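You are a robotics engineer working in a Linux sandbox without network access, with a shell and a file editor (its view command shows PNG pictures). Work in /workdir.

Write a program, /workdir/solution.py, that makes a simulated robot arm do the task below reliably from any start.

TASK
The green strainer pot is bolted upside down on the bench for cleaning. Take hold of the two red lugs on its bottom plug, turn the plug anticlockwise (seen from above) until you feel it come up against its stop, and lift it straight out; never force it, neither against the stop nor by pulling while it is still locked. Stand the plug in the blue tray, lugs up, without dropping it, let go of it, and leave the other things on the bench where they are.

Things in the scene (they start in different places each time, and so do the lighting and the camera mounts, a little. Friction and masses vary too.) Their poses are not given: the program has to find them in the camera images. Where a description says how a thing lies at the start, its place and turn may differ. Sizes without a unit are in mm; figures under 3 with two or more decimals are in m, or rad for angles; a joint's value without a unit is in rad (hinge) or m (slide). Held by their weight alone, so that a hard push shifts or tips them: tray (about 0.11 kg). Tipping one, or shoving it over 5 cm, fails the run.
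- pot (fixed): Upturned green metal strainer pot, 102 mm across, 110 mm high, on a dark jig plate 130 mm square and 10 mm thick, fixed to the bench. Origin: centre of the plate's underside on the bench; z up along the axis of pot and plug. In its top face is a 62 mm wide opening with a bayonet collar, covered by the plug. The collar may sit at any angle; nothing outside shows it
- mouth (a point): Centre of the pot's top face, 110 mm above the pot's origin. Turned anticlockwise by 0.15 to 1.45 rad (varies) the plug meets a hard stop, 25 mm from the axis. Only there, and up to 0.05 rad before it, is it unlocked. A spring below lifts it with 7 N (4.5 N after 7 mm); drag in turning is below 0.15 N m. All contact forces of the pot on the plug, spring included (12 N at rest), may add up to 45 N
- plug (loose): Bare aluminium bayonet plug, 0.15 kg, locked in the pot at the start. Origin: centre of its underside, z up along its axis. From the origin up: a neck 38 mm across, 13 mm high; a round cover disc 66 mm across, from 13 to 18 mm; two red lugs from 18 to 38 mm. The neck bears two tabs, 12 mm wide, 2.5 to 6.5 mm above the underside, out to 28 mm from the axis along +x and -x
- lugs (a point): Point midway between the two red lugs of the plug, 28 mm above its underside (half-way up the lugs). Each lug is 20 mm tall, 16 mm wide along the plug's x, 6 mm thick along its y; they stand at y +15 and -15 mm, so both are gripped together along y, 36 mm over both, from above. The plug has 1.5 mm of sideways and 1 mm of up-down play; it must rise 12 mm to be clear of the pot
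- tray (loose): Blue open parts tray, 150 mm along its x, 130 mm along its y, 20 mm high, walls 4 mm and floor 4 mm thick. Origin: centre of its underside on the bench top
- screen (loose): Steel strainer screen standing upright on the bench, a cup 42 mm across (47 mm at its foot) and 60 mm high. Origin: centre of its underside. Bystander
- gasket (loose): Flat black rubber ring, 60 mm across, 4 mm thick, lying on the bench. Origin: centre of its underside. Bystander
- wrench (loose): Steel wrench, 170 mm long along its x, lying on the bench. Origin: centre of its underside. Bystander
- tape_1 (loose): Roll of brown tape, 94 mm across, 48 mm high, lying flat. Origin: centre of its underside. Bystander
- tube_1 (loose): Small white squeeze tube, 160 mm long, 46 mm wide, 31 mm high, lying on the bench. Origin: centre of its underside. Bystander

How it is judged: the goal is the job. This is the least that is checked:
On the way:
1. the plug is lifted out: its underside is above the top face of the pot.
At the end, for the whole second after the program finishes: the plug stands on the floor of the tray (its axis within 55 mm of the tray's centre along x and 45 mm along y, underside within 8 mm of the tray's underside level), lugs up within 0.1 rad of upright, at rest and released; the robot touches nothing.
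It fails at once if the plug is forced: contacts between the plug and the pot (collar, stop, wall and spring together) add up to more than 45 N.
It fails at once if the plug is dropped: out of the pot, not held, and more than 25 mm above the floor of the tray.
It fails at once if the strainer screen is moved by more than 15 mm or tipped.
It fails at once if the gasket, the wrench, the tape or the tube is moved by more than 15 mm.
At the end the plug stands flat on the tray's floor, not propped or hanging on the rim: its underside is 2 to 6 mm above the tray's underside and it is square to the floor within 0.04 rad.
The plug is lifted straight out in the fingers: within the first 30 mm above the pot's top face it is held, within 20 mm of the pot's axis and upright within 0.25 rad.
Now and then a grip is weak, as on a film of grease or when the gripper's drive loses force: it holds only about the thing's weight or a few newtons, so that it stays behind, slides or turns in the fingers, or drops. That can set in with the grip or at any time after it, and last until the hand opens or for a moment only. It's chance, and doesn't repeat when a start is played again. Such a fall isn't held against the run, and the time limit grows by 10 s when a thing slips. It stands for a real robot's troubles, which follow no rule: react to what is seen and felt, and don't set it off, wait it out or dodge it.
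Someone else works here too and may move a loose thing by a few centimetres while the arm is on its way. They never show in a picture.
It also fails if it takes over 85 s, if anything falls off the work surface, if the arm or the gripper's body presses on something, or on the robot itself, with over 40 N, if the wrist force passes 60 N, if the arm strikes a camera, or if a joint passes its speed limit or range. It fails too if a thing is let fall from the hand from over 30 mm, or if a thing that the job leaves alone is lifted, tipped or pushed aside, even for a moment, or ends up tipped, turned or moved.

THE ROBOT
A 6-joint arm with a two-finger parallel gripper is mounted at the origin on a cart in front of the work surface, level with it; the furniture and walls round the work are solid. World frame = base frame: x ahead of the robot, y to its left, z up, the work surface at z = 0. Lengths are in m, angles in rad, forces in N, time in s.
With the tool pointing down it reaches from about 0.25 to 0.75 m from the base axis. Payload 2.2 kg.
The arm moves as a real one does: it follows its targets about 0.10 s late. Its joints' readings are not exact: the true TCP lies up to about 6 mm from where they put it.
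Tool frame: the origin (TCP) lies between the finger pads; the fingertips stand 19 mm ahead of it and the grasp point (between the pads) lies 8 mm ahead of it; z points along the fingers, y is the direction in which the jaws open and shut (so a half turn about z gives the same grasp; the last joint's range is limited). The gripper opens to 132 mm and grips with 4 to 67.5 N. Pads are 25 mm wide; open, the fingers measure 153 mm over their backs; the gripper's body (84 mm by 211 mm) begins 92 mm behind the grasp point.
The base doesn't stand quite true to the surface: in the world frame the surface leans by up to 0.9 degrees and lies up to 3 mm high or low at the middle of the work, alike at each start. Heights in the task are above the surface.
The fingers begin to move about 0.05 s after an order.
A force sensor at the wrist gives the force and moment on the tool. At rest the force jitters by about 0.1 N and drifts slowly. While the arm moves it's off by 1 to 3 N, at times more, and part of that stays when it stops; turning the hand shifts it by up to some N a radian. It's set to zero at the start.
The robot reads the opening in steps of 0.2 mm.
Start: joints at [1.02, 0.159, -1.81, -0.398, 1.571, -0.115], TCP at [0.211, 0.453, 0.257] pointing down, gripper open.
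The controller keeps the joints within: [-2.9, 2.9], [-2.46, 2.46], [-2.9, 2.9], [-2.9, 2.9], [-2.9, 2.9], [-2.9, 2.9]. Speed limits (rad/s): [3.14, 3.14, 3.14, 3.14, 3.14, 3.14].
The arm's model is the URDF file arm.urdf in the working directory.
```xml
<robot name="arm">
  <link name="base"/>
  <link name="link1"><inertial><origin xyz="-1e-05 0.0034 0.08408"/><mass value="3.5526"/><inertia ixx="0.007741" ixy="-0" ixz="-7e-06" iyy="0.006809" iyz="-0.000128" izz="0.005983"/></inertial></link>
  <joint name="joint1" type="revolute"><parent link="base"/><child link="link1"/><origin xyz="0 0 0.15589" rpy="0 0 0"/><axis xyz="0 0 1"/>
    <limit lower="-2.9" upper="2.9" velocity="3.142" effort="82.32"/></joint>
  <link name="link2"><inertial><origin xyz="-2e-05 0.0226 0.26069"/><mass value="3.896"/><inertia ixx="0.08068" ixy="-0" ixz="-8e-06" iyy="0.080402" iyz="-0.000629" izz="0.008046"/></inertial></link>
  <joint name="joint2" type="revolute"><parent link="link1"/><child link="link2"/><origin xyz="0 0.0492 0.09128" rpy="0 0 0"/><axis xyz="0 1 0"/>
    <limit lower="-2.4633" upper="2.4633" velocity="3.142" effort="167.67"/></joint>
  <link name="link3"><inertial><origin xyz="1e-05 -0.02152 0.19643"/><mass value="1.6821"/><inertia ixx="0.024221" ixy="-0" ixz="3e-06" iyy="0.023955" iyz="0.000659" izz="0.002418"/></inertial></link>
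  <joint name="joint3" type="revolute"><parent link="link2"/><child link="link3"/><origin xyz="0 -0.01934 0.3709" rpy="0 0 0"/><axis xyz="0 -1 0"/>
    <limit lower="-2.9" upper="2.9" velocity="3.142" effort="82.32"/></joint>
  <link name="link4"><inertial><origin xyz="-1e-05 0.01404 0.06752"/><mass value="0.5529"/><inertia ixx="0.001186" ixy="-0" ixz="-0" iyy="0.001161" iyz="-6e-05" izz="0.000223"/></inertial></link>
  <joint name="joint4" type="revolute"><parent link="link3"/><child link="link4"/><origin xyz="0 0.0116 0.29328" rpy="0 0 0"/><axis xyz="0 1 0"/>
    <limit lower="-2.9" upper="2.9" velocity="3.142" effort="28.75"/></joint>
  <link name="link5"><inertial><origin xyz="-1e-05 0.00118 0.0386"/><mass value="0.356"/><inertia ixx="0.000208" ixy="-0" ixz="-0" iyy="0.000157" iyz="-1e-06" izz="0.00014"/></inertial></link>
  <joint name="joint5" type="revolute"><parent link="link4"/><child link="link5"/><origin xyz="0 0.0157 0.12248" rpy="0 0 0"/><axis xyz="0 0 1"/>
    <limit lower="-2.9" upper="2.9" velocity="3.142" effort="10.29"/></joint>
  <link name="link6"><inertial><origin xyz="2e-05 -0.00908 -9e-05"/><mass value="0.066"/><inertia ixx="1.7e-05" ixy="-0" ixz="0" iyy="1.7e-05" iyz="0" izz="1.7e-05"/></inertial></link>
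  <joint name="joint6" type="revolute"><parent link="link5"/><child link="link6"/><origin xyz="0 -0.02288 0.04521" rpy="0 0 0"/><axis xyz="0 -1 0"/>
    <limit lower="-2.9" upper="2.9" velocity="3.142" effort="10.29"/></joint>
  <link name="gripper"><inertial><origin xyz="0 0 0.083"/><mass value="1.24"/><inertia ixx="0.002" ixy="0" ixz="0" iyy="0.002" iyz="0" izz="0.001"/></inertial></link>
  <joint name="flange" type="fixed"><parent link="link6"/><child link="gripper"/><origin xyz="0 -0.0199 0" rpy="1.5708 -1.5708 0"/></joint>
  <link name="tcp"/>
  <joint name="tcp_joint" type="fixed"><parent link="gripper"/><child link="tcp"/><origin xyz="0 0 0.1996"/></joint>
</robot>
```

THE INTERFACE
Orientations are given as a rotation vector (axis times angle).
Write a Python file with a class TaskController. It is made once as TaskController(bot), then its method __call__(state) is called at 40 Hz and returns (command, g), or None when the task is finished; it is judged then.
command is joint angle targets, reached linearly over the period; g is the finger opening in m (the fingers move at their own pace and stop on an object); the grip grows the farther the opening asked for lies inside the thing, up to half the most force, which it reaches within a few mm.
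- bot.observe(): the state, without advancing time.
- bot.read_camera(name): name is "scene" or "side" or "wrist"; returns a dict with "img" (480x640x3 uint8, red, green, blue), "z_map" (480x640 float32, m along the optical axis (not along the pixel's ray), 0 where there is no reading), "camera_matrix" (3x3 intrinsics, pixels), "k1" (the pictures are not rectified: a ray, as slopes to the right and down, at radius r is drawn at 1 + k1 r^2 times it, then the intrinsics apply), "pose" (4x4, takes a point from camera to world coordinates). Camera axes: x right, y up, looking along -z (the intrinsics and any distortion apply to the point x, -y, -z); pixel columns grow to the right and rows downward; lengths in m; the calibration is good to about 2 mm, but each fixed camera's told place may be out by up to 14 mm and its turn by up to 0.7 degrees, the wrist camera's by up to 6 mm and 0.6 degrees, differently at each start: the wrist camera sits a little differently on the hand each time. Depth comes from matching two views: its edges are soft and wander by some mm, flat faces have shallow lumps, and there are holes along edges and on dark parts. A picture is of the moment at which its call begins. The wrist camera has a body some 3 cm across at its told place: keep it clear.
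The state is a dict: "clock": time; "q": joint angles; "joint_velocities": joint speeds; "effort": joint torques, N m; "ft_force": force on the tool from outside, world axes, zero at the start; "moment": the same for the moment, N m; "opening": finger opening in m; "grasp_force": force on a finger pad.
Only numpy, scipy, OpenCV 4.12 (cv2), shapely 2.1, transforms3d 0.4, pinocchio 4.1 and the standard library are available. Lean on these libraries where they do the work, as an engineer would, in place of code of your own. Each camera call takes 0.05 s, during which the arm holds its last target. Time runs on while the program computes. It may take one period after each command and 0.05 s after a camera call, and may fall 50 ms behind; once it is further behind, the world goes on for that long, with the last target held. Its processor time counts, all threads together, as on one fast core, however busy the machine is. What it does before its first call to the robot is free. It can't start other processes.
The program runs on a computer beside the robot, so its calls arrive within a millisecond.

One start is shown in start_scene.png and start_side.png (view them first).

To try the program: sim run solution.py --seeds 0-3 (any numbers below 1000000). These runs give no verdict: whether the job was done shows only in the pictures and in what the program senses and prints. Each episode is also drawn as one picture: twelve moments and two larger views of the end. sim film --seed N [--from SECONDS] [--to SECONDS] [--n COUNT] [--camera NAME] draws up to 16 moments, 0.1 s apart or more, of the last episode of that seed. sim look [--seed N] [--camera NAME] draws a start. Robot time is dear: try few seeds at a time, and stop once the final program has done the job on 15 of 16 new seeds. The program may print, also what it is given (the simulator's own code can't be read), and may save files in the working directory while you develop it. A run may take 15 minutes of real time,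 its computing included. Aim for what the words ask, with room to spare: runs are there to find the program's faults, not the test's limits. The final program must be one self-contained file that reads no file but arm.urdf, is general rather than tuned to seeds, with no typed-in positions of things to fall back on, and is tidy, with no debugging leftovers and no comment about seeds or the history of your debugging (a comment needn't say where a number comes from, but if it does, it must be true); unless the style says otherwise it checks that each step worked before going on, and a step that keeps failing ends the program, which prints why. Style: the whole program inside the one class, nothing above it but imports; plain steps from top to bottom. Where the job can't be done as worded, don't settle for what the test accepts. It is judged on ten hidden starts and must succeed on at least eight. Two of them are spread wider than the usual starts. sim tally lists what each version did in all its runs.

View /workdir/start_scene.png

View /workdir/start_side.png

```bash
cd /workdir; ls -la; sim --help; sim run --help; sim look --help; sim film --help; nproc; python3 -V
```

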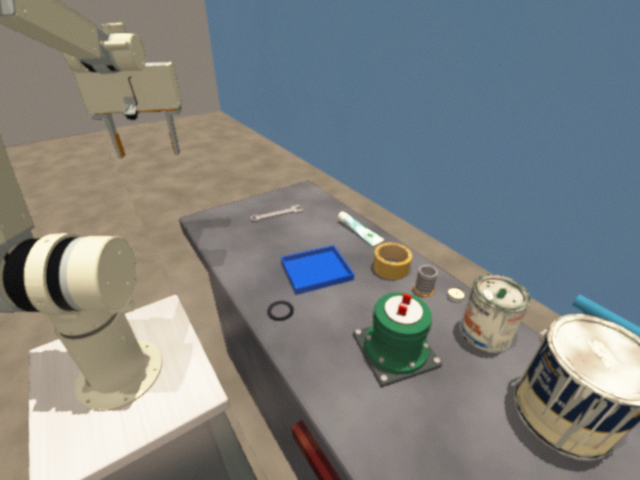

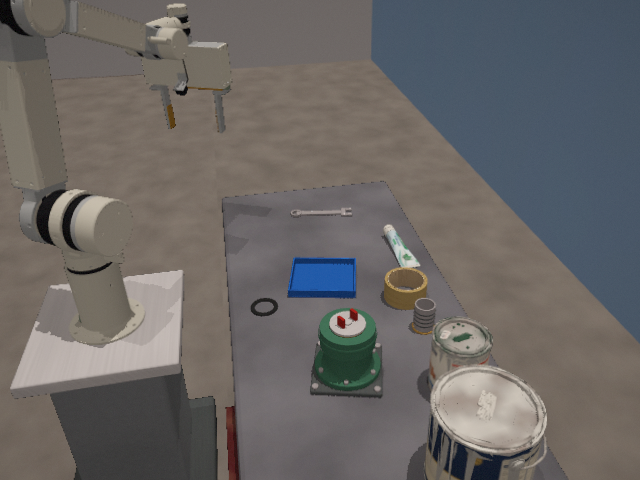

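```text
total 816
drwxr-xr-x  3 agent agent   4096 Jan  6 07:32 .
drwxr-xr-x 23 root  root    4096 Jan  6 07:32 ..
-rw-r--r--  1 agent agent   3021 Jan  1  1970 arm.urdf
drwxr-xr-x  2 agent agent   4096 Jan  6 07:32 pics
-rw-r--r--  1 agent agent 429498 Jan  1  1970 start_scene.png
-rw-r--r--  1 agent agent 386493 Jan  1  1970 start_side.png
usage: sim [-h] {run,look,film,tally} ...

positional arguments:
  {run,look,film,tally}

options:
  -h, --help            show this help message and exit
usage: sim run [-h] [--seeds SEEDS] [--film] program

positional arguments:
  program

options:
  -h, --help     show this help message and exit
  --seeds SEEDS
  --film
usage: sim look [-h] [--seed SEED] [--camera CAMERA]

options:
  -h, --help       show this help message and exit
  --seed SEED
  --camera CAMERA
usage: sim film [-h] [--seed SEED] [--from START] [--to STOP] [--n N]
                [--camera CAMERA]

options:
  -h, --help       show this help message and exit
  --seed SEED
  --from START
  --to STOP
  --n N
  --camera CAMERA
4
Python 3.13.15
```

```bash
cd /workdir; for s in 1 2 3 4 5 6; do sim look --seed $s --camera side; done; sim look --seed 1 --camera wrist; sim look --seed 1;  ls pics; sim tally
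```

```text
picture: /workdir/pics/look_1.png
picture: /workdir/pics/look_2.png
picture: /workdir/pics/look_3.png
picture: /workdir/pics/look_4.png
picture: /workdir/pics/look_5.png
picture: /workdir/pics/look_6.png
picture: /workdir/pics/look_7.png
picture: /workdir/pics/look_8.png
look_1.png
look_2.png
look_3.png
look_4.png
look_5.png
look_6.png
look_7.png
look_8.png
no runs yet
```

```bash
cd /workdir; python3 -c "
import cv2,numpy as np
I=[cv2.resize(cv2.imread(f'pics/look_{i}.png'),(640,480)) for i in range(1,9)]
I.append(I[0]*0)
cv2.imwrite('m.png',np.vstack([np.hstack(I[i:i+3]) for i in (0,3,6)]))"
```

View /workdir/m.png

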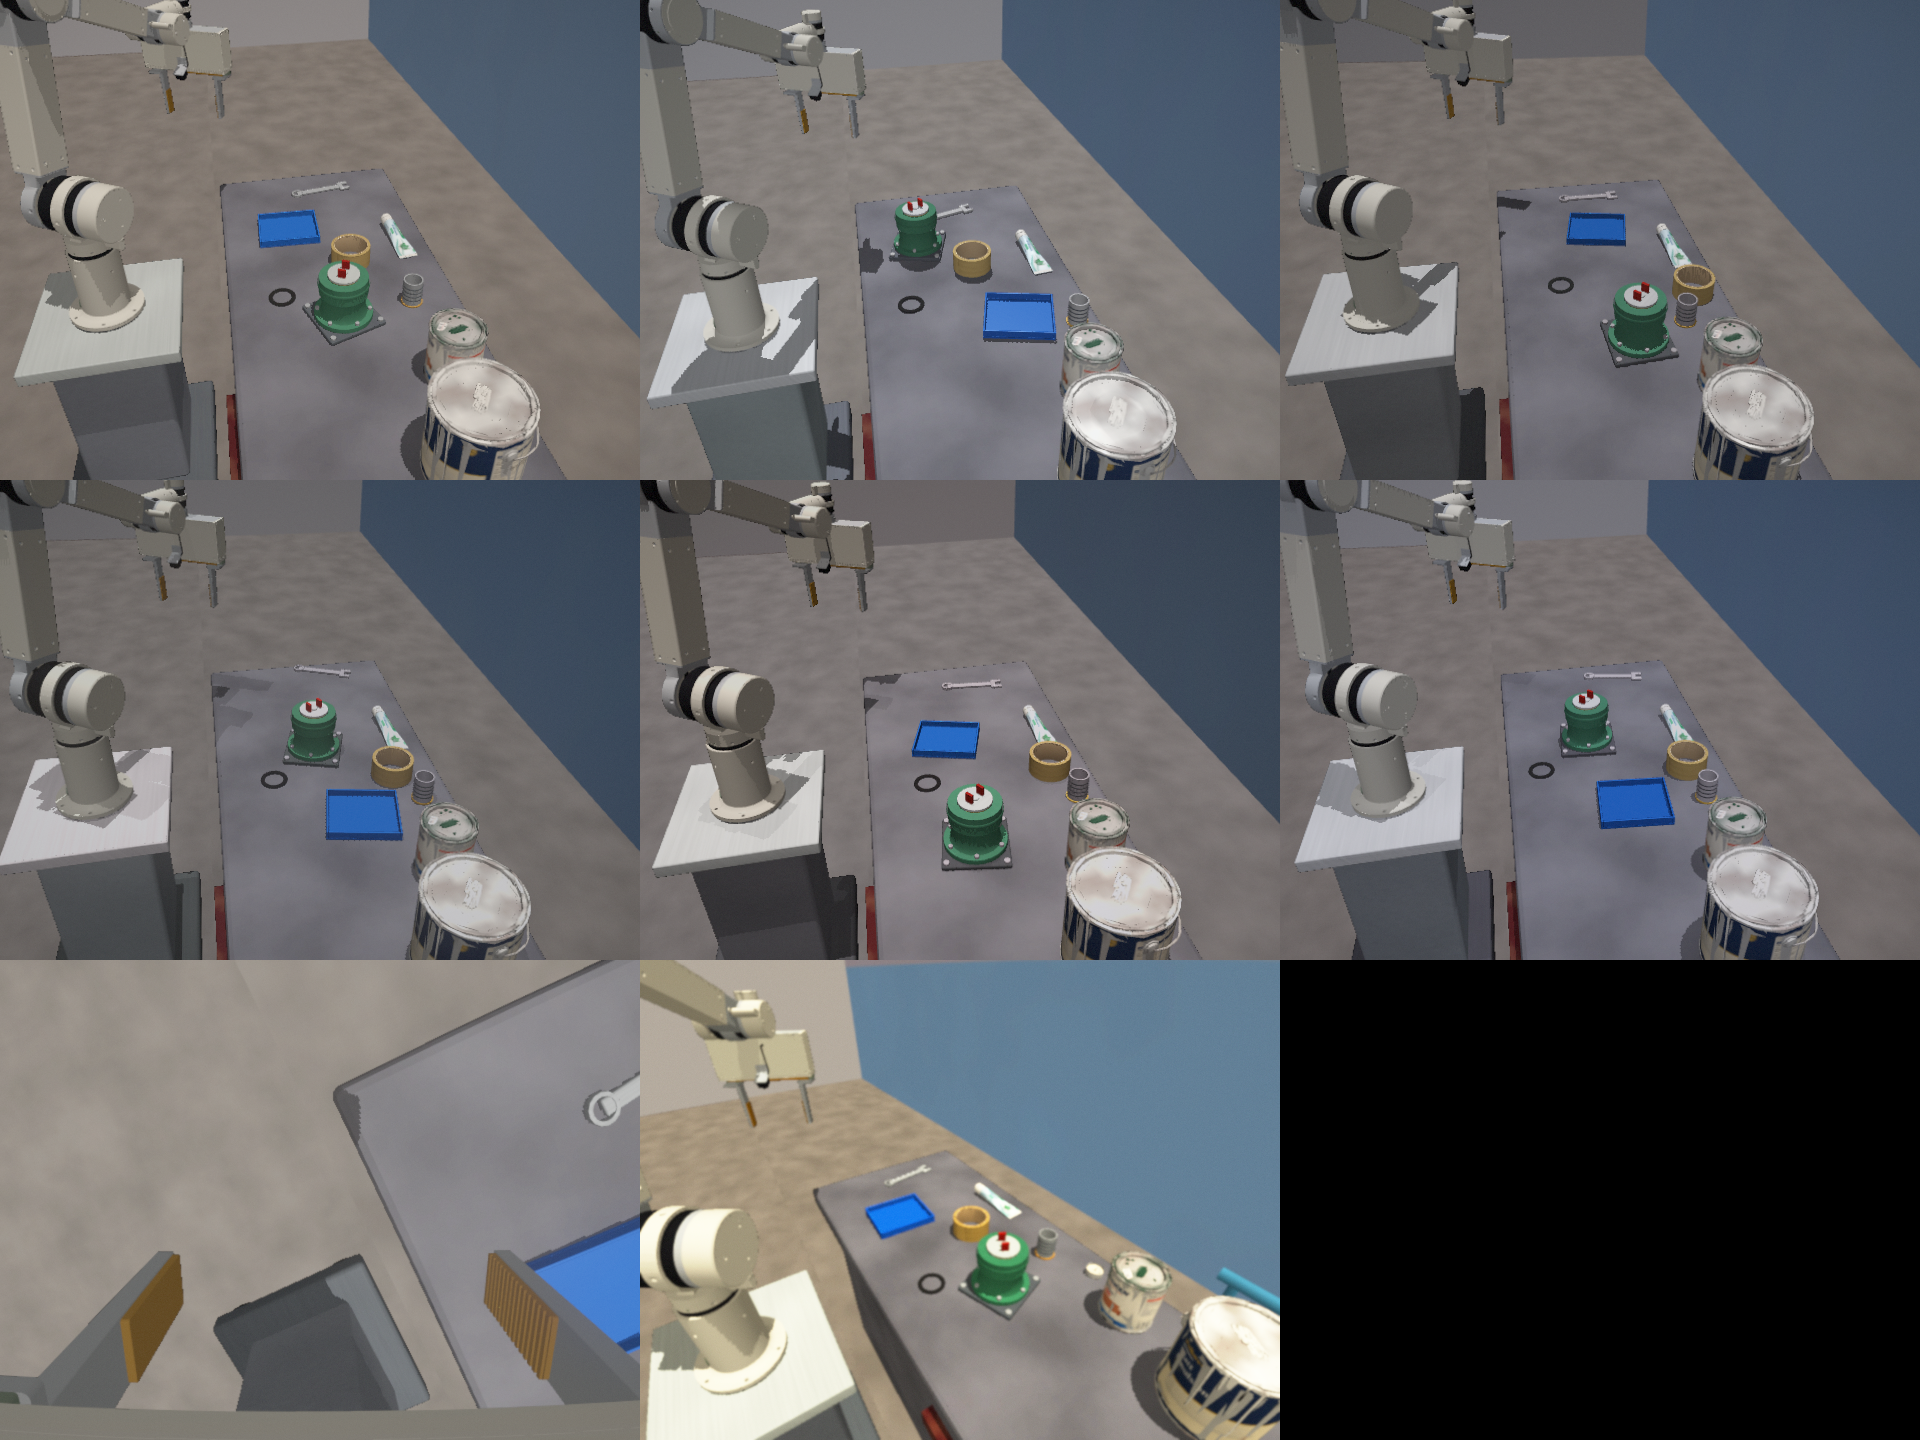

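```bash
cd /workdir; mkdir -p dev; cat > dev/p0.py <<'E'
import numpy as np, pickle, time
class TaskController:
    def __init__(s,bot): s.bot=bot
    def __call__(s,st):
        d={n:s.bot.read_camera(n) for n in ('scene','side','wrist')}
        d['st']=st
        print(st)
        pickle.dump(d,open('dev/start_%d.pkl'%int(abs(d['side']['pose'][0,3])*1e6),'wb'))
        for n in ('scene','side','wrist'): print(n,d[n]['pose'],d[n]['camera_matrix'],d[n]['k1'])
        return None
E
sim run dev/p0.py --seeds 2; ls dev
```

```text
seed 2: ran (1.45 s)
  peaks (forces smoothed over 0.04 s; joint_speed as a share of its limit): {'wrist_N': 0.02, 'joint_speed': 0.0}
  printed:
    {'clock': 0.0, 'q': array([ 1.02041013,  0.15947502, -1.81063659, -0.39713198,  1.57079173,
           -0.11458482]), 'joint_velocities': array([-0.00023891, -0.00057572,  0.00081936,  0.0005048 ,  0.00013783,
           -0.00072171]), 'effort': array([ 1.00170722e-01, -2.32294817e+01,  1.17372799e+01, -2.97514936e+00,
           -2.07616132e-03, -2.44055513e-03]), 'ft_force': array([0., 0., 0.]), 'moment': array([-0.00012268,  0.00116104,  0.00087554]), 'grasp_force': 0.0, 'opening': 0.13244}
    scene [[ 0.83572416  0.30074983 -0.45947216  0.10220523]
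     [-0.54913939  0.46275375 -0.69592018 -0.53378131]
     [ 0.00332459  0.83391157  0.55188807  0.56171988]
     [ 0.          0.          0.          1.        ]] [[346.24718993   0.         320.29357765]
     [  0.         346.24718993 239.85415431]
     [  0.           0.           1.        ]] -0.037474843707144614
    side [[ 0.97946327  0.10769228 -0.17045258  0.29348763]
     [-0.2015851   0.50673746 -0.83820081 -1.0279351 ]
     [-0.00389305  0.8553476   0.51803989  0.8062549 ]
     [ 0.          0.          0.          1.        ]] [[577.05560984   0.         330.51418314]
     [  0.         577.05560984 235.28184734]
     [  0.           0.           1.        ]] 0.059148403779001324
    wrist [[ 0.90676204  0.40746166  0.10843247  0.23617667]
     [-0.42164033  0.87538855  0.23646207  0.53099316]
     [ 0.00142868 -0.26013433  0.96557138  0.43564194]
     [ 0.          0.          0.          1.        ]] [[492.54689522   0.         318.58732294]
     [  0.         492.54689522 246.17979186]
     [  0.           0.           1.        ]] -0.09768577478064715
1 run
p0.py
start_293487.pkl
```

```bash
cd /workdir; cat > dev/u.py <<'E'
import numpy as np,cv2,pickle,pinocchio as pin
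np.set_printoptions(precision=4,suppress=True,linewidth=160)
M=pin.buildModelFromUrdf('arm.urdf');D=M.createData();F=M.getFrameId('tcp')
def fk(q):
    pin.framesForwardKinematics(M,D,np.array(q));return D.oMf[F].homogeneous.copy()
def cloud(c):
    K=c['camera_matrix'];v,u=np.mgrid[:480,:640]
    xd=(u-K[0,2])/K[0,0];yd=(v-K[1,2])/K[1,1];x,y=xd,yd
    for _ in range(8):
        f=1+c['k1']*(x*x+y*y);x,y=xd/f,yd/f
    z=c['z_map'];P=np.stack([x*z,-y*z,-z],-1)
    return P@c['pose'][:3,:3].T+c['pose'][:3,3]
E
cat > dev/a.py <<'E'
from u import *
import glob
d=pickle.load(open(glob.glob('dev/start_*')[0],'rb'))
T=fk(d['st']['q']);print(T);print(np.linalg.inv(T)@d['wrist']['pose'])
o=[]
for n in('scene','side','wrist'):
    c=d[n];P=cloud(c);h=cv2.applyColorMap(np.clip((P[...,2]+.02)/.3*255,0,255).astype('u1'),cv2.COLORMAP_TURBO);h[c['z_map']==0]=0
    o.append(np.vstack([c['img'][...,::-1],h]))
    hsv=cv2.cvtColor(c['img'],cv2.COLOR_RGB2HSV)
    if n=='side':
        for nm,(u,v) in dict(pot=(276,230),lid=(276,210),tray=(380,315),can=(455,345),big=(480,410),scr=(440,300)).items(): print(nm,P[v,u],hsv[v,u])
cv2.imwrite('m.png',np.hstack(o))
E
python3 dev/a.py
```

View /workdir/m.png

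```text
[[ 0.4221  0.9065 -0.0011  0.2108]
 [ 0.9065 -0.4221 -0.0019  0.4529]
 [-0.0022 -0.0002 -1.      0.2566]
 [ 0.      0.      0.      1.    ]]
[[ 0.0005  0.9661  0.258   0.0811]
 [ 1.     -0.0001 -0.0018 -0.0101]
 [-0.0017  0.258  -0.9661 -0.1792]
 [ 0.      0.      0.      1.    ]]
pot [0.4046 0.1853 0.0886] [ 76 107  76]
lid [0.4114 0.2259 0.1216] [100   7 210]
tray [ 0.5949 -0.0827  0.0054] [108 172 208]
can [ 0.6562 -0.3243  0.121 ] [75 95 94]
big [ 0.6204 -0.4956  0.1554] [ 20   7 211]
scr [ 0.7158 -0.1146  0.0514] [120   7 117]
```

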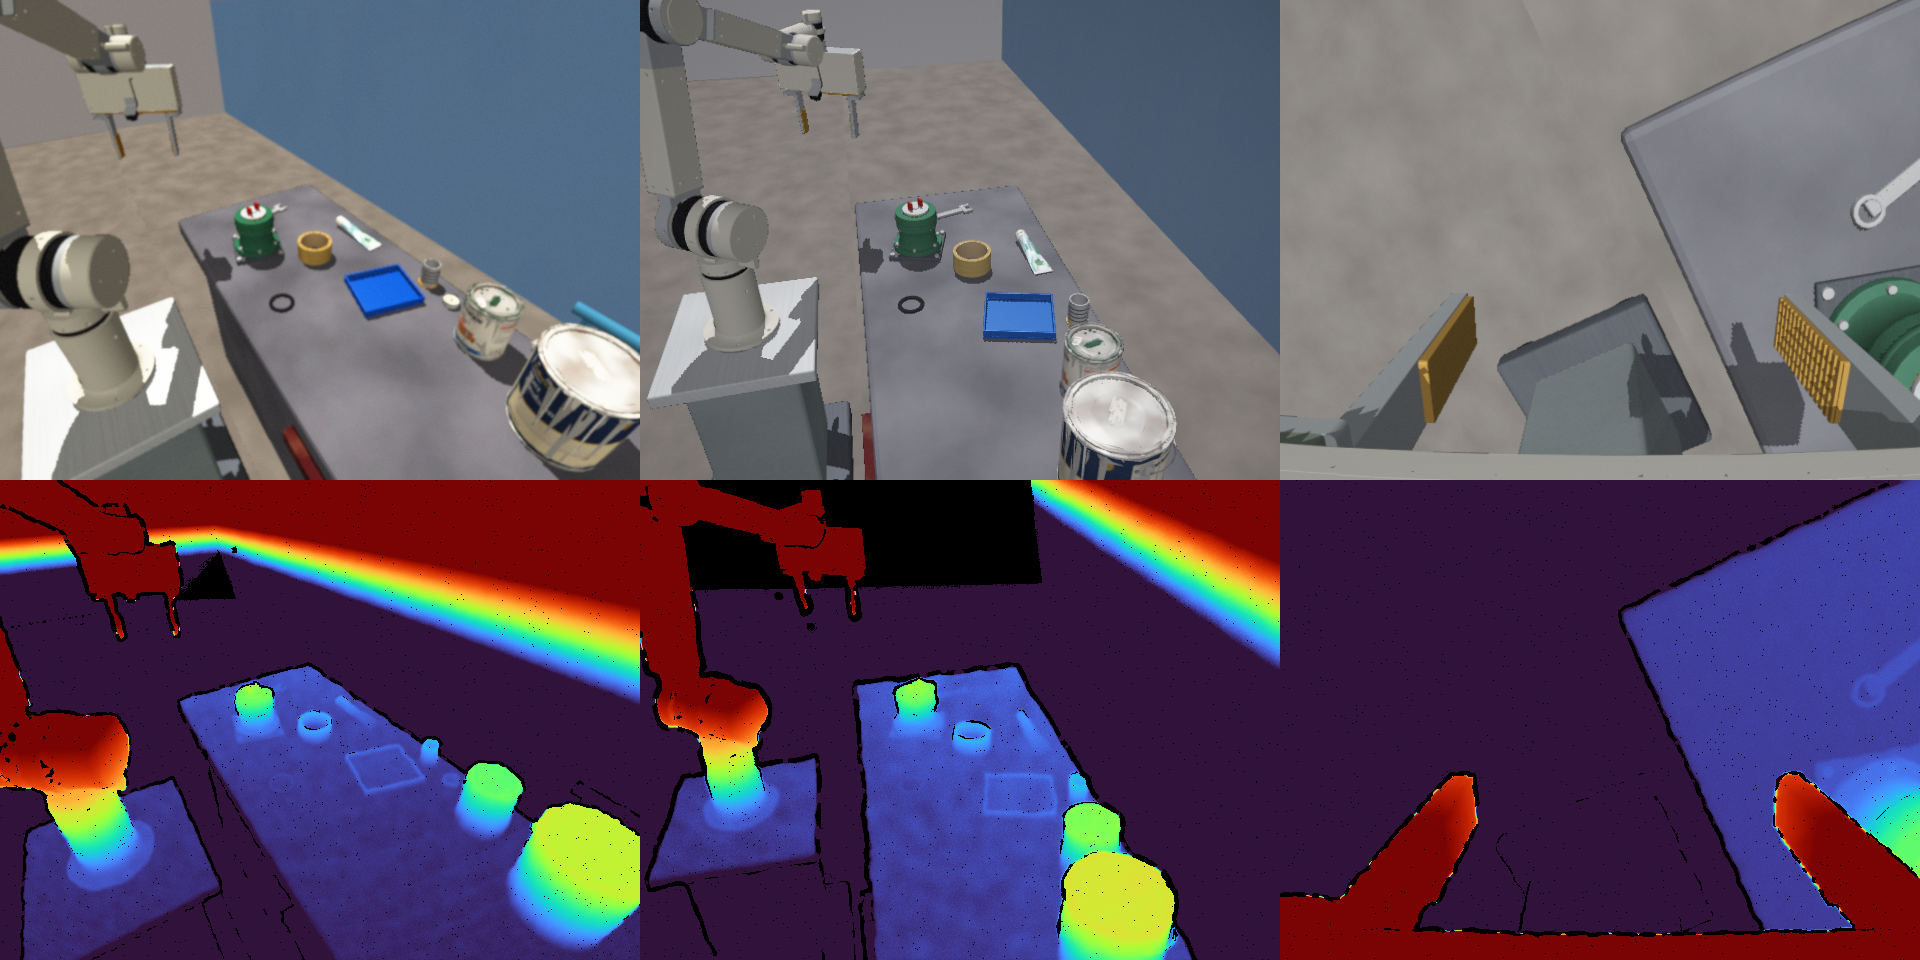

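```bash
cd /workdir; cat > dev/p1.py <<'E'
import numpy as np, pickle, cv2, pinocchio as pin
from scipy.spatial.transform import Rotation as Rot
class TaskController:
    def __init__(s,bot):
        s.bot=bot; s.M=pin.buildModelFromUrdf('arm.urdf');s.D=s.M.createData();s.F=s.M.getFrameId('tcp');s.gen=s.run();s.log=[]
    def __call__(s,st):
        s.st=st; s.log.append(st)
        return next(s.gen,None)
    def fk(s,q):
        pin.framesForwardKinematics(s.M,s.D,q);return s.D.oMf[s.F].homogeneous.copy()
    def cmd(s,p,yaw):
        R=Rot.from_rotvec([0,0,yaw]).as_matrix()@np.diag([1,-1,-1.]);q=s.q
        for _ in range(5):
            T=s.fk(q);e=np.r_[p-T[:3,3],pin.log3(R@T[:3,:3].T)]
            q=q+np.linalg.solve(pin.computeFrameJacobian(s.M,s.D,q,s.F,pin.LOCAL_WORLD_ALIGNED),e)
        s.q=q;s.p=p;s.yaw=yaw;s.st['cmd']=q;return q,s.g
    def move(s,p,yaw,T):
        p0,y0=s.p,s.yaw;n=int(T*40)
        for i in range(1,n+1):
            u=i/n;u=u**3*(10-15*u+6*u*u);yield s.cmd(p0+(p-p0)*u,y0+(yaw-y0)*u)
        for i in range(16): yield s.cmd(s.p,s.yaw)
    def cloud(s,c):
        K=c['camera_matrix'];v,u=np.mgrid[:480,:640]
        xd=(u-K[0,2])/K[0,0];yd=(v-K[1,2])/K[1,1];x,y=xd,yd
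        for _ in range(4):
            f=1+c['k1']*(x*x+y*y);x,y=xd/f,yd/f
        z=c['z_map'];P=np.stack([x*z,-y*z,-z],-1)
        return P@c['pose'][:3,:3].T+c['pose'][:3,3]
    def run(s):
        s.q=np.array(s.st['q']);T=s.fk(s.q);s.p=T[:3,3];s.yaw=np.arctan2(T[1,0],T[0,0]);s.g=.132
        out={n:s.bot.read_camera(n) for n in('scene','side')};c=out['side']
        P=s.cloud(c);h=cv2.cvtColor(c['img'],cv2.COLOR_RGB2HSV)
        m=((h[...,0]<8)|(h[...,0]>170))&(h[...,1]>130)&(abs(P[...,2]-.125)<.03)&(P[...,1]>-.3)&(P[...,0]>.25)&(c['z_map']>0)
        p=np.median(P[m],0);print(p);az=np.arctan2(p[1],p[0]);out['w']=[]
        s.g=.07
        for z,y,t in((.26,0,2.5),(.19,0,1),(.19,-1.57,1.5),(.19,1.57,2.2),(.19,0,1.5)):
            yield from s.move(np.r_[p[:2],z],az+y,t)
            out['w'].append((s.bot.read_camera('wrist'),s.st))
        m=(abs(h[...,0]-108.)<10)&(h[...,1]>130)&(abs(P[...,2])<.03)&(P[...,0]<.85)&(c['z_map']>0)
        p=np.median(P[m],0);print(p);az=np.arctan2(p[1],p[0]);s.g=.036
        for z,y,t in((.2,0,2.),(.1,0,1)):
            yield from s.move(np.r_[p[:2],z],az+y,t)
            out['w'].append((s.bot.read_camera('wrist'),s.st))
        out['log']=s.log
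        pickle.dump(out,open('dev/p1_%d.pkl'%int(abs(c['pose'][0,3])*1e6),'wb'))
E
sim run dev/p1.py --seeds 0-1; cat > dev/a.py <<'E'
from u import *
import glob
o=[]
for f in sorted(glob.glob('dev/p1_*')):
  d=pickle.load(open(f,'rb'));r=[];r2=[]
  for i in (1,2,6):
    c=d['w'][i][0];P=cloud(c);h=cv2.applyColorMap(np.clip(((P[...,2]-.09) if i<5 else P[...,2]+.01)/.06*255,0,255).astype('u1'),cv2.COLORMAP_TURBO);h[c['z_map']==0]=0
    r.append(np.vstack([c['img'][...,::-1],h]))
  o.append(np.hstack(r))
cv2.imwrite('m.png',np.vstack(o))
E
python3 dev/a.py
```

View /workdir/m.png

```text
seed 0: ran (16.25 s)
  peaks (forces smoothed over 0.04 s; joint_speed as a share of its limit): {'wrist_N': 1.34, 'joint_speed': 0.85}
  printed:
    [0.45465494 0.055037   0.11497472]
    [ 0.50939947 -0.16545231 -0.00351536]
seed 1: ran (16.25 s)
  peaks (forces smoothed over 0.04 s; joint_speed as a share of its limit): {'wrist_N': 1.3, 'joint_speed': 0.85}
  printed:
    [ 0.4883925  -0.12987358  0.11477013]
    [ 4.20550392e-01  2.13168159e-01 -3.50154411e-05]
seed 0 drawn, picture: /workdir/pics/film_3_0.png
seed 1 drawn, picture: /workdir/pics/film_3_1.png
2 run
```

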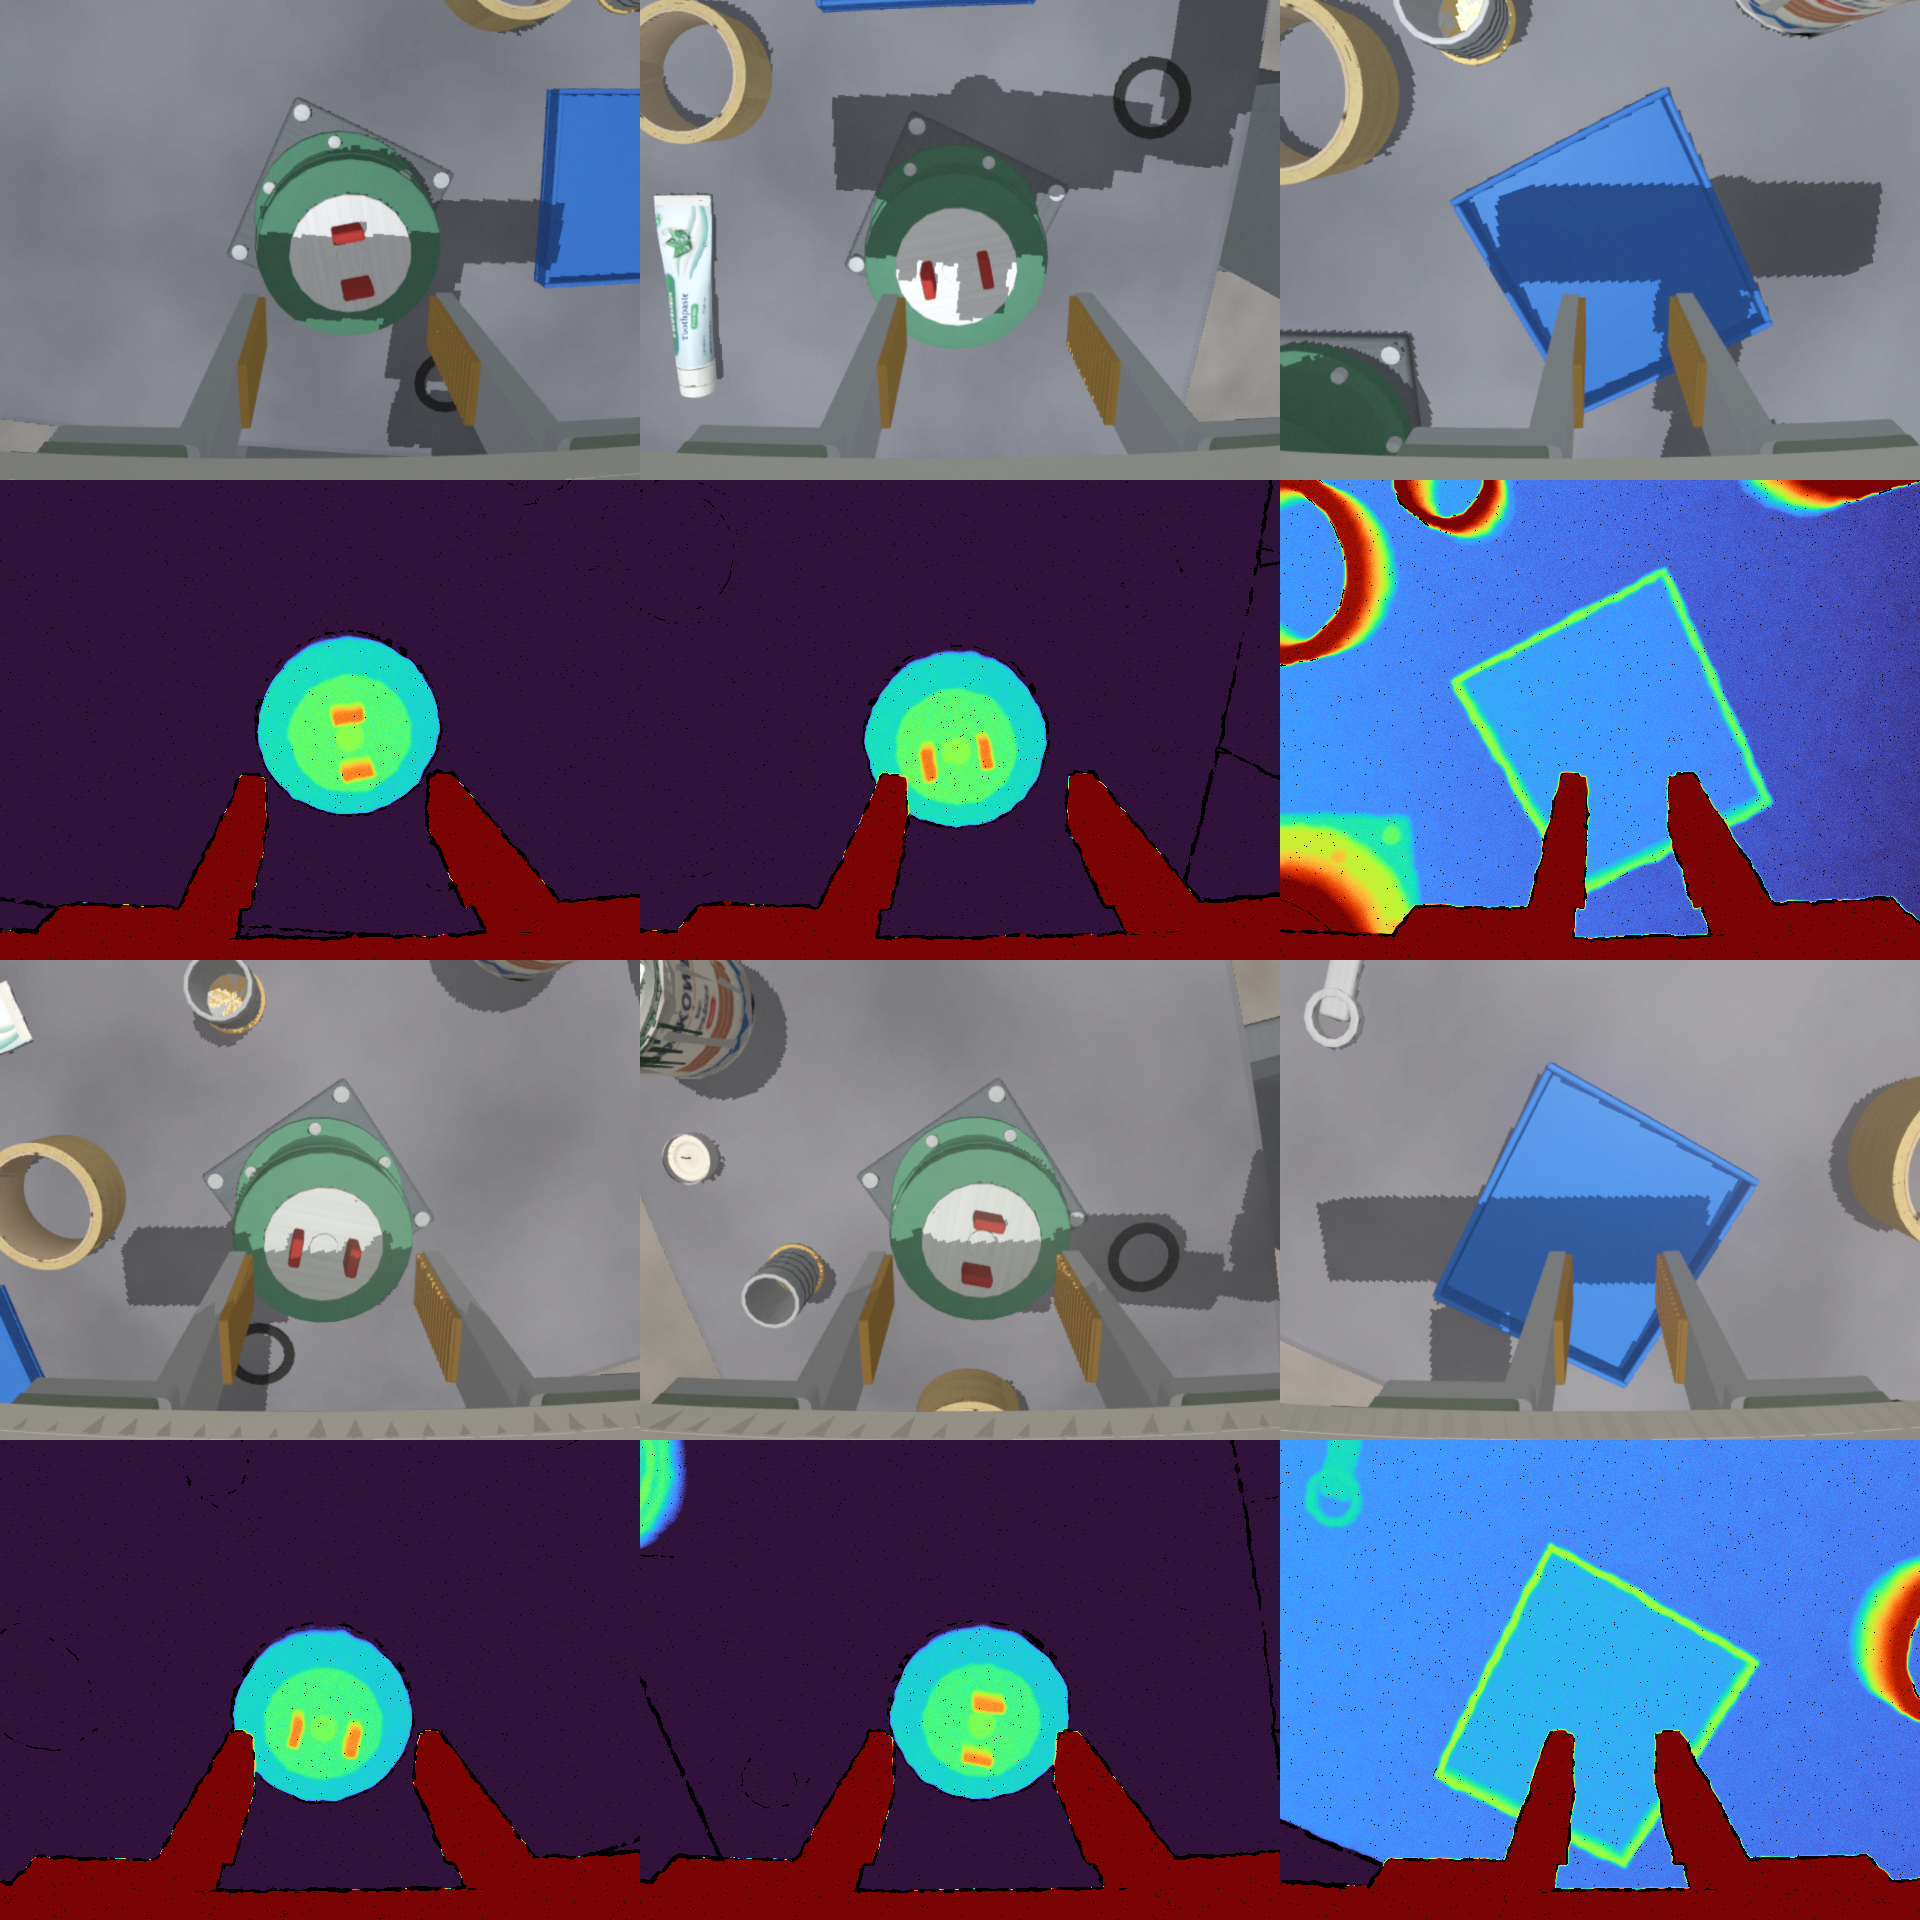

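```bash
cd /workdir; cat > dev/a.py <<'E'
from u import *
import glob,time,shapely
from scipy.optimize import least_squares
def proj(c,P):
    p=(P-c['pose'][:3,3])@c['pose'][:3,:3];s=np.stack([p[:,0],-p[:,1]],1)/-p[:,2:]
    s*=1+c['k1']*(s*s).sum(1,keepdims=True);K=c['camera_matrix'];return s*np.diag(K)[:2]+K[:2,2]
def plane(P):
    for t in(.004,.002,.001,.001):
        m=P.mean(0);n=np.linalg.svd(P-m,full_matrices=False)[2][2];n*=np.sign(n[2]);P=P[abs((P-m)@n)<t]
    return m,n
def fit(c):
    P=cloud(c);h=cv2.cvtColor(c['img'],cv2.COLOR_RGB2HSV);ok=c['z_map']>0
    red=((h[...,0]<8)|(h[...,0]>170))&(h[...,1]>100)
    near=(abs(P[...,2]-.125)<.03)&(np.hypot(*(P[...,:2]-fk(st['q'])[:2,3]).transpose(2,0,1))<.05)&ok
    L=P[red&near];m=L.mean(0)
    r=np.hypot(*(P[...,:2]-m[:2]).transpose(2,0,1))
    dm,n=plane(P[(r<.028)&near&(h[...,1]<50)&(cv2.dilate(red.astype('u1'),np.ones((9,9)))==0)])
    b=plane(P[::4,::4][ok[::4,::4]&(abs(P[::4,::4,2])<.012)&(h[::4,::4,1]<50)])
    v=np.linalg.svd(L[:,:2]-m[:2],full_matrices=False)[2][1];yaw=np.arctan(v[1]/v[0])
    red&=cv2.dilate((red&near).astype('u1'),np.ones((7,7)))>0
    pts=np.vstack([k[:,0] for k in cv2.findContours(red.astype('u1'),cv2.RETR_EXTERNAL,cv2.CHAIN_APPROX_NONE)[0]]).astype(float);sp=shapely.points(pts)
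    B=np.array([[x,y,z] for x in(-.008,.008) for y in(-.003,.003) for z in(0,.02)])
    def res(a):
        R=pin.exp3(np.array([0,0,a[2]]));U=shapely.union_all([shapely.MultiPoint(proj(c,(B+[0,y,0])@R.T+[a[0],a[1],dm[2]])).convex_hull for y in(-.015,.015)])
        return shapely.distance(U.boundary,sp)*np.where(shapely.contains_xy(U,pts),-1,1)-a[3]
    t=time.time();s=least_squares(res,[m[0],m[1],yaw,0],x_scale=[.001,.001,.03,1],loss='soft_l1',f_scale=.7,diff_step=None,max_nfev=15)
    return s.x,dm[2],n,b[1],b[0][2],np.std(s.fun),time.time()-t,yaw,np.percentile(L[:,2],90)-dm[2]
for f in sorted(glob.glob('dev/p1_*')):
  d=pickle.load(open(f,'rb'));A=[];X=[]
  for c,st in d['w'][:5]:
    o=fit(c);print(*[np.array(x).round(4) for x in o]);T=fk(st['q']);A.append(np.hstack([np.eye(2),T[:2,:2]]));X.append(np.c_[o[0][:2],o[3][:2]])
    print('    F',st['ft_force'],st['moment'],'qerr',(st['q']-st['cmd'])*1e3, (np.linalg.inv(T)@c['pose'])[:3,3])
  A=np.vstack(A[1:]);X=np.vstack(X[1:]);s=np.linalg.lstsq(A,X)[0];print(s.T*1e3,(A@s-X).T*1e3)
  L=d['log'];print(np.std([l['moment'] for l in L[108:116]],0))
  for l in L[170:360:6]: print(round(l['clock'],2),l['ft_force'],l['moment'],(l['q']-l['cmd'])[5].round(4),l['joint_velocities'][5].round(3),l['effort'][5].round(3))
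E
python3 dev/a.py
```

```text
[ 0.4637  0.0492 -1.262  -1.4082] 0.115 [ 0.0023 -0.0177  0.9998] [-0.0021 -0.0186  0.9998] -0.001 0.4229 0.0121 -1.2572 0.0202
    F [ 0.5155 -0.5885 -0.1402] [-0.0066 -0.0298 -0.0081] qerr [-0.0168 -0.1877 -0.2067 -0.1257  0.0177  0.001 ] [ 0.0811 -0.0101 -0.1792]
[ 0.4639  0.0485 -1.2623 -1.6256] 0.1153 [ 0.0023 -0.0156  0.9999] [-0.002  -0.0184  0.9998] -0.0007 0.5236 0.009 -1.26 0.0202
    F [ 0.4454 -0.0272 -0.2585] [-0.0094 -0.0209 -0.0126] qerr [-0.0101  0.3083  0.4464  0.2086  0.0196 -0.0727] [ 0.0811 -0.0101 -0.1792]
[ 0.4654  0.0554 -1.2673 -1.6429] 0.1154 [-0.0109 -0.0183  0.9998] [-0.0115 -0.0148  0.9998] -0.0013 0.6375 0.0131 -1.2712 0.0204
    F [ 0.0132 -1.0166 -0.1467] [-0.049  -0.0054 -0.0068] qerr [-0.0158  0.3162  0.0676  0.0355 -0.0081  0.1331] [ 0.0811 -0.0101 -0.1792]
[ 0.4709  0.0469 -1.2522 -1.4883] 0.1153 [-0.0007 -0.0129  0.9999] [ 0.0015 -0.009   1.    ] -0.0011 0.5118 0.0116 -1.2549 0.0202
    F [-0.3806 -0.0829 -0.0944] [ 0.0018  0.0203 -0.0025] qerr [-0.0213  0.3182  0.0715  0.0538  0.0271  0.1079] [ 0.0811 -0.0101 -0.1792]
[ 0.4639  0.0485 -1.2621 -1.632 ] 0.1153 [-0.0009 -0.0159  0.9999] [-0.0017 -0.0184  0.9998] -0.0007 0.5284 0.0089 -1.2614 0.0202
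    F [ 0.7061 -0.2271 -0.0259] [-0.0136 -0.0291  0.0019] qerr [-0.0046  0.3128  0.0517  0.0515  0.0193 -0.261 ] [ 0.0811 -0.0101 -0.1792]
[[468.1323  51.1515  -4.5358   2.1726]
 [ -4.8992 -11.8791   2.152    6.8216]] [[-0.0092 -0.0136  0.0183  0.0277 -0.0277  0.0183  0.0185 -0.0324]
 [ 0.0857  0.0355  0.0518 -0.0863  0.0864  0.0518 -0.2239 -0.0011]]
[0.003  0.0054 0.004 ]
4.4 [ 0.146  -0.0799 -0.0159] [-0.0103 -0.0189 -0.0079] -0.0 -0.001 0.695
4.6 [ 0.6124 -0.043  -0.1784] [-0.0125 -0.0244 -0.0074] -0.0078 0.031 0.793
4.75 [ 0.2146 -0.9168  0.4321] [-0.0162 -0.0176 -0.0028] -0.0516 0.31 0.896
4.9 [ 0.9281 -0.8054  0.2852] [-0.0234 -0.0148  0.0022] -0.1172 0.846 1.116
5.05 [ 0.3389 -0.8905 -0.3496] [-0.0244 -0.0263  0.0046] -0.1784 1.407 1.309
5.2 [ 0.6398 -2.0013 -1.1031] [-0.0279 -0.0304  0.0069] -0.2163 1.807 1.406
5.35 [ 0.7663 -0.6927  1.0653] [-0.0466 -0.0139  0.0007] -0.2213 1.939 1.382
5.5 [-0.7806 -1.7216  0.183 ] [-0.042  -0.0143 -0.0114] -0.1919 1.768 1.265
5.65 [-0.481  -0.8992  0.7764] [-0.0532 -0.0109 -0.0191] -0.1356 1.337 1.059
5.8 [ 0.5977 -1.1676  0.2118] [-0.058   0.0006 -0.018 ] -0.0687 0.764 0.854
5.95 [ 0.7927 -1.1656  0.2573] [-0.0566  0.0034 -0.0253] -0.0158 0.244 0.695
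6.1 [ 0.1413 -0.6059  0.12  ] [-0.0545  0.0047 -0.0032] -0.0008 0.021 0.688
6.25 [ 0.0322 -0.8267 -0.0462] [-0.0524 -0.0066 -0.0179] 0.0001 0.001 0.691
6.4 [ 0.0132 -1.0166 -0.1467] [-0.049  -0.0054 -0.0068] 0.0001 -0.001 0.683
6.6 [ 0.1527 -0.9653 -0.0293] [-0.0381 -0.002  -0.005 ] 0.0141 0.0 -0.283
6.75 [ 0.2001 -1.085   0.2805] [-0.0484  0.0003 -0.0214] 0.0545 -0.338 -0.883
6.9 [-0.4003 -1.2068  1.4699] [-0.0634 -0.0102 -0.0265] 0.113 -0.807 -1.095
7.05 [ 0.3155 -1.7091  0.8013] [-0.0414 -0.0083 -0.0251] 0.1765 -1.355 -1.298
7.2 [-0.2577 -0.8944  0.3623] [-0.0429 -0.006  -0.0225] 0.2345 -1.879 -1.48
7.35 [ 1.6239 -0.8002  1.1783] [-0.0356 -0.03   -0.0181] 0.2789 -2.305 -1.599
7.5 [ 0.0958 -0.2135  0.3834] [-0.013  -0.0316 -0.0101] 0.3042 -2.575 -1.662
7.65 [-0.9319 -0.9231 -0.3698] [-0.0183 -0.0306 -0.0012] 0.3074 -2.66 -1.653
7.8 [0.748  0.9834 0.2918] [-0.0131 -0.0086  0.0002] 0.2882 -2.55 -1.565
7.95 [-0.4024  0.5598  0.7138] [ 0.0078 -0.0048 -0.0029] 0.2488 -2.257 -1.429
8.1 [0.0642 0.2536 0.7342] [0.0019 0.0029 0.0092] 0.1939 -1.814 -1.241
8.25 [ 0.1386 -0.6424  0.0697] [ 0.0024  0.0151 -0.0018] 0.1309 -1.282 -1.034
8.4 [-0.3199 -0.2672  0.7803] [0.015  0.0201 0.006 ] 0.0697 -0.737 -0.851
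8.55 [-0.3194 -0.0616 -0.2052] [0.0166 0.0315 0.0027] 0.0227 -0.282 -0.728
8.7 [-0.312  -0.0715  0.04  ] [-0.0009  0.0209  0.0088] 0.0027 -0.039 -0.686
8.85 [-0.3123  0.1097 -0.115 ] [0.0169 0.0143 0.0048] 0.0005 -0.004 -0.694
9.0 [-0.3989  0.0715 -0.0308] [-0.0057  0.0211 -0.001 ] 0.0002 -0.002 -0.698
9.2 [-0.3873  0.0505 -0.0641] [ 0.0049  0.0231 -0.0029] -0.0079 -0.001 -0.467
[ 0.4805 -0.1206 -0.4642 -1.788 ] 0.1141 [ 0.0011 -0.0151  0.9999] [-0.0042 -0.0147  0.9999] -0.0025 0.7279 0.0109 -0.4763 0.0202
    F [-0.9189  0.282   0.1165] [-0.0167 -0.0067 -0.0001] qerr [ 0.0327 -0.3903 -0.3971 -0.2054  0.0173  0.    ] [ 0.0811 -0.0101 -0.1792]
[ 0.4808 -0.1208 -0.4559 -1.6907] 0.1141 [-0.0056 -0.013   0.9999] [-0.0041 -0.0145  0.9999] -0.0025 0.6786 0.011 -0.4527 0.0203
    F [-0.7108  0.1131 -0.0911] [-0.0083 -0.006  -0.0115] qerr [ 0.0427  0.3334  0.387   0.174   0.0028 -0.0628] [ 0.0811 -0.0101 -0.1792]
[ 0.4877 -0.1218 -0.463  -2.7294] 0.1142 [-0.0063 -0.0153  0.9999] [-0.0081 -0.0158  0.9998] -0.0028 1.6364 0.0098 -0.4419 0.02
    F [-0.5649  0.581   0.0881] [-0.0172  0.016  -0.0119] qerr [0.0508 0.3222 0.0682 0.0366 0.0078 0.1323] [ 0.0811 -0.0101 -0.1792]
[ 0.4796 -0.1273 -0.456  -2.0204] 0.1142 [-0.0049 -0.0078  1.    ] [-0.0051 -0.0108  0.9999] -0.002 0.3639 0.0119 -0.4517 0.0201
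    F [0.0361 0.1679 0.0857] [ 0.0084 -0.0058  0.0071] qerr [0.0487 0.3153 0.0719 0.0486 0.016  0.1054] [ 0.0811 -0.0101 -0.1792]
[ 0.4808 -0.1208 -0.4537 -1.6782] 0.1142 [-0.0046 -0.0131  0.9999] [-0.004  -0.0147  0.9999] -0.0025 0.7146 0.0108 -0.4538 0.0203
    F [-0.3544 -0.1437 -0.0558] [-0.0123 -0.0103 -0.0003] qerr [ 0.0135  0.3248  0.072   0.0412  0.0109 -0.2386] [ 0.0811 -0.0101 -0.1792]
[[ 483.6137 -124.6451   -3.7076   -3.1158]
 [  -6.5895  -13.2478    2.7984    0.7391]] [[ 0.0067  0.1127 -0.1336 -0.0692  0.0691 -0.1337  0.0579  0.0902]
 [ 0.0506 -0.1628  0.0801  0.0145 -0.0144  0.0801 -0.1163  0.0682]]
[0.0047 0.0046 0.0048]
4.4 [-0.6118  0.1756  0.0923] [-0.0123  0.0017  0.0032] -0.0 -0.0 0.695
4.6 [-0.2751  0.1119 -0.1868] [-0.0135  0.0031  0.0022] -0.0078 0.031 0.793
4.75 [-0.1164  0.4071  0.3212] [-0.0087 -0.008   0.0127] -0.0516 0.31 0.899
4.9 [-0.6729  0.2724  0.0952] [-0.0037 -0.0003  0.0102] -0.1172 0.847 1.122
5.05 [-1.7528 -0.0457 -0.1138] [-0.0096  0.0001  0.0128] -0.1783 1.408 1.306
5.2 [-1.057   0.4264  0.2466] [-0.0144 -0.008   0.0131] -0.2163 1.807 1.405
5.35 [-1.0162 -1.0365  0.2047] [-0.0129  0.0019 -0.0015] -0.2213 1.939 1.385
5.5 [-0.7586 -0.2891  0.1974] [-0.0213 -0.003  -0.0096] -0.1919 1.768 1.267
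5.65 [ 0.3748  0.7604 -0.9773] [-0.0145  0.0018 -0.0153] -0.1356 1.337 1.064
5.8 [-0.2767  0.7553 -0.2025] [-0.0112  0.006  -0.0204] -0.0687 0.765 0.848
5.95 [-1.0204  0.8764 -0.3572] [-0.009   0.0158 -0.0234] -0.0158 0.244 0.698
6.1 [-0.6109  0.8022  0.2913] [-0.014   0.0199 -0.0127] -0.0009 0.02 0.686
6.25 [-0.5356  0.8132  0.1056] [-0.0167  0.0011 -0.0117] 0.0001 0.001 0.694
6.4 [-0.5649  0.581   0.0881] [-0.0172  0.016  -0.0119] 0.0001 -0.001 0.682
6.6 [-0.4346  0.842  -0.0127] [-0.0148  0.0086 -0.0117] 0.0141 -0.0 -0.283
6.75 [-0.1957  0.6912  0.2699] [-0.0246  0.0092 -0.0277] 0.0545 -0.338 -0.878
6.9 [-0.5128  0.5089 -0.4375] [-0.0257  0.0178 -0.0254] 0.113 -0.807 -1.094
7.05 [ 0.2194  0.6671 -0.4995] [-0.0184  0.0086 -0.0249] 0.1765 -1.355 -1.298
7.2 [-1.6631  1.1783 -0.7303] [-0.0142 -0.0015 -0.0286] 0.2345 -1.88 -1.474
7.35 [-2.4936 -0.4304  0.5737] [-0.0062  0.0073 -0.0144] 0.2789 -2.305 -1.597
7.5 [-0.4672 -0.7307  1.4994] [-0.0133 -0.0117 -0.0045] 0.3042 -2.575 -1.66
7.65 [-1.2814 -1.1554  0.4133] [-0.008  -0.0026 -0.0106] 0.3074 -2.66 -1.648
7.8 [-1.6645 -0.5671  2.1471] [-0.0042 -0.0121 -0.0011] 0.2882 -2.549 -1.568
7.95 [1.1412 0.55   1.0482] [-0.0038 -0.0086 -0.0082] 0.2488 -2.256 -1.429
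8.1 [-1.1262  0.4192  0.6796] [-0.0038 -0.0103 -0.0058] 0.1939 -1.815 -1.25
8.25 [-1.0136  0.2337 -0.0945] [-0.002  -0.0082  0.0035] 0.1309 -1.282 -1.038
8.4 [0.698  0.0253 0.5119] [ 0.0003 -0.0031  0.0159] 0.0697 -0.736 -0.854
8.55 [-0.0564  0.5397  0.1231] [0.0091 0.0034 0.0098] 0.0226 -0.282 -0.728
8.7 [-0.0472  0.1744 -0.0291] [ 0.0084 -0.0047 -0.0065] 0.0027 -0.04 -0.679
8.85 [ 0.1512  0.251  -0.0049] [ 0.0057 -0.0003 -0.0001] 0.0005 -0.004 -0.695
9.0 [0.0971 0.0822 0.2656] [-0.0014  0.0097 -0.0009] 0.0002 -0.001 -0.694
9.2 [ 0.011   0.2672 -0.0477] [ 0.0105 -0.0113 -0.0031] -0.0079 -0.0 -0.458
```

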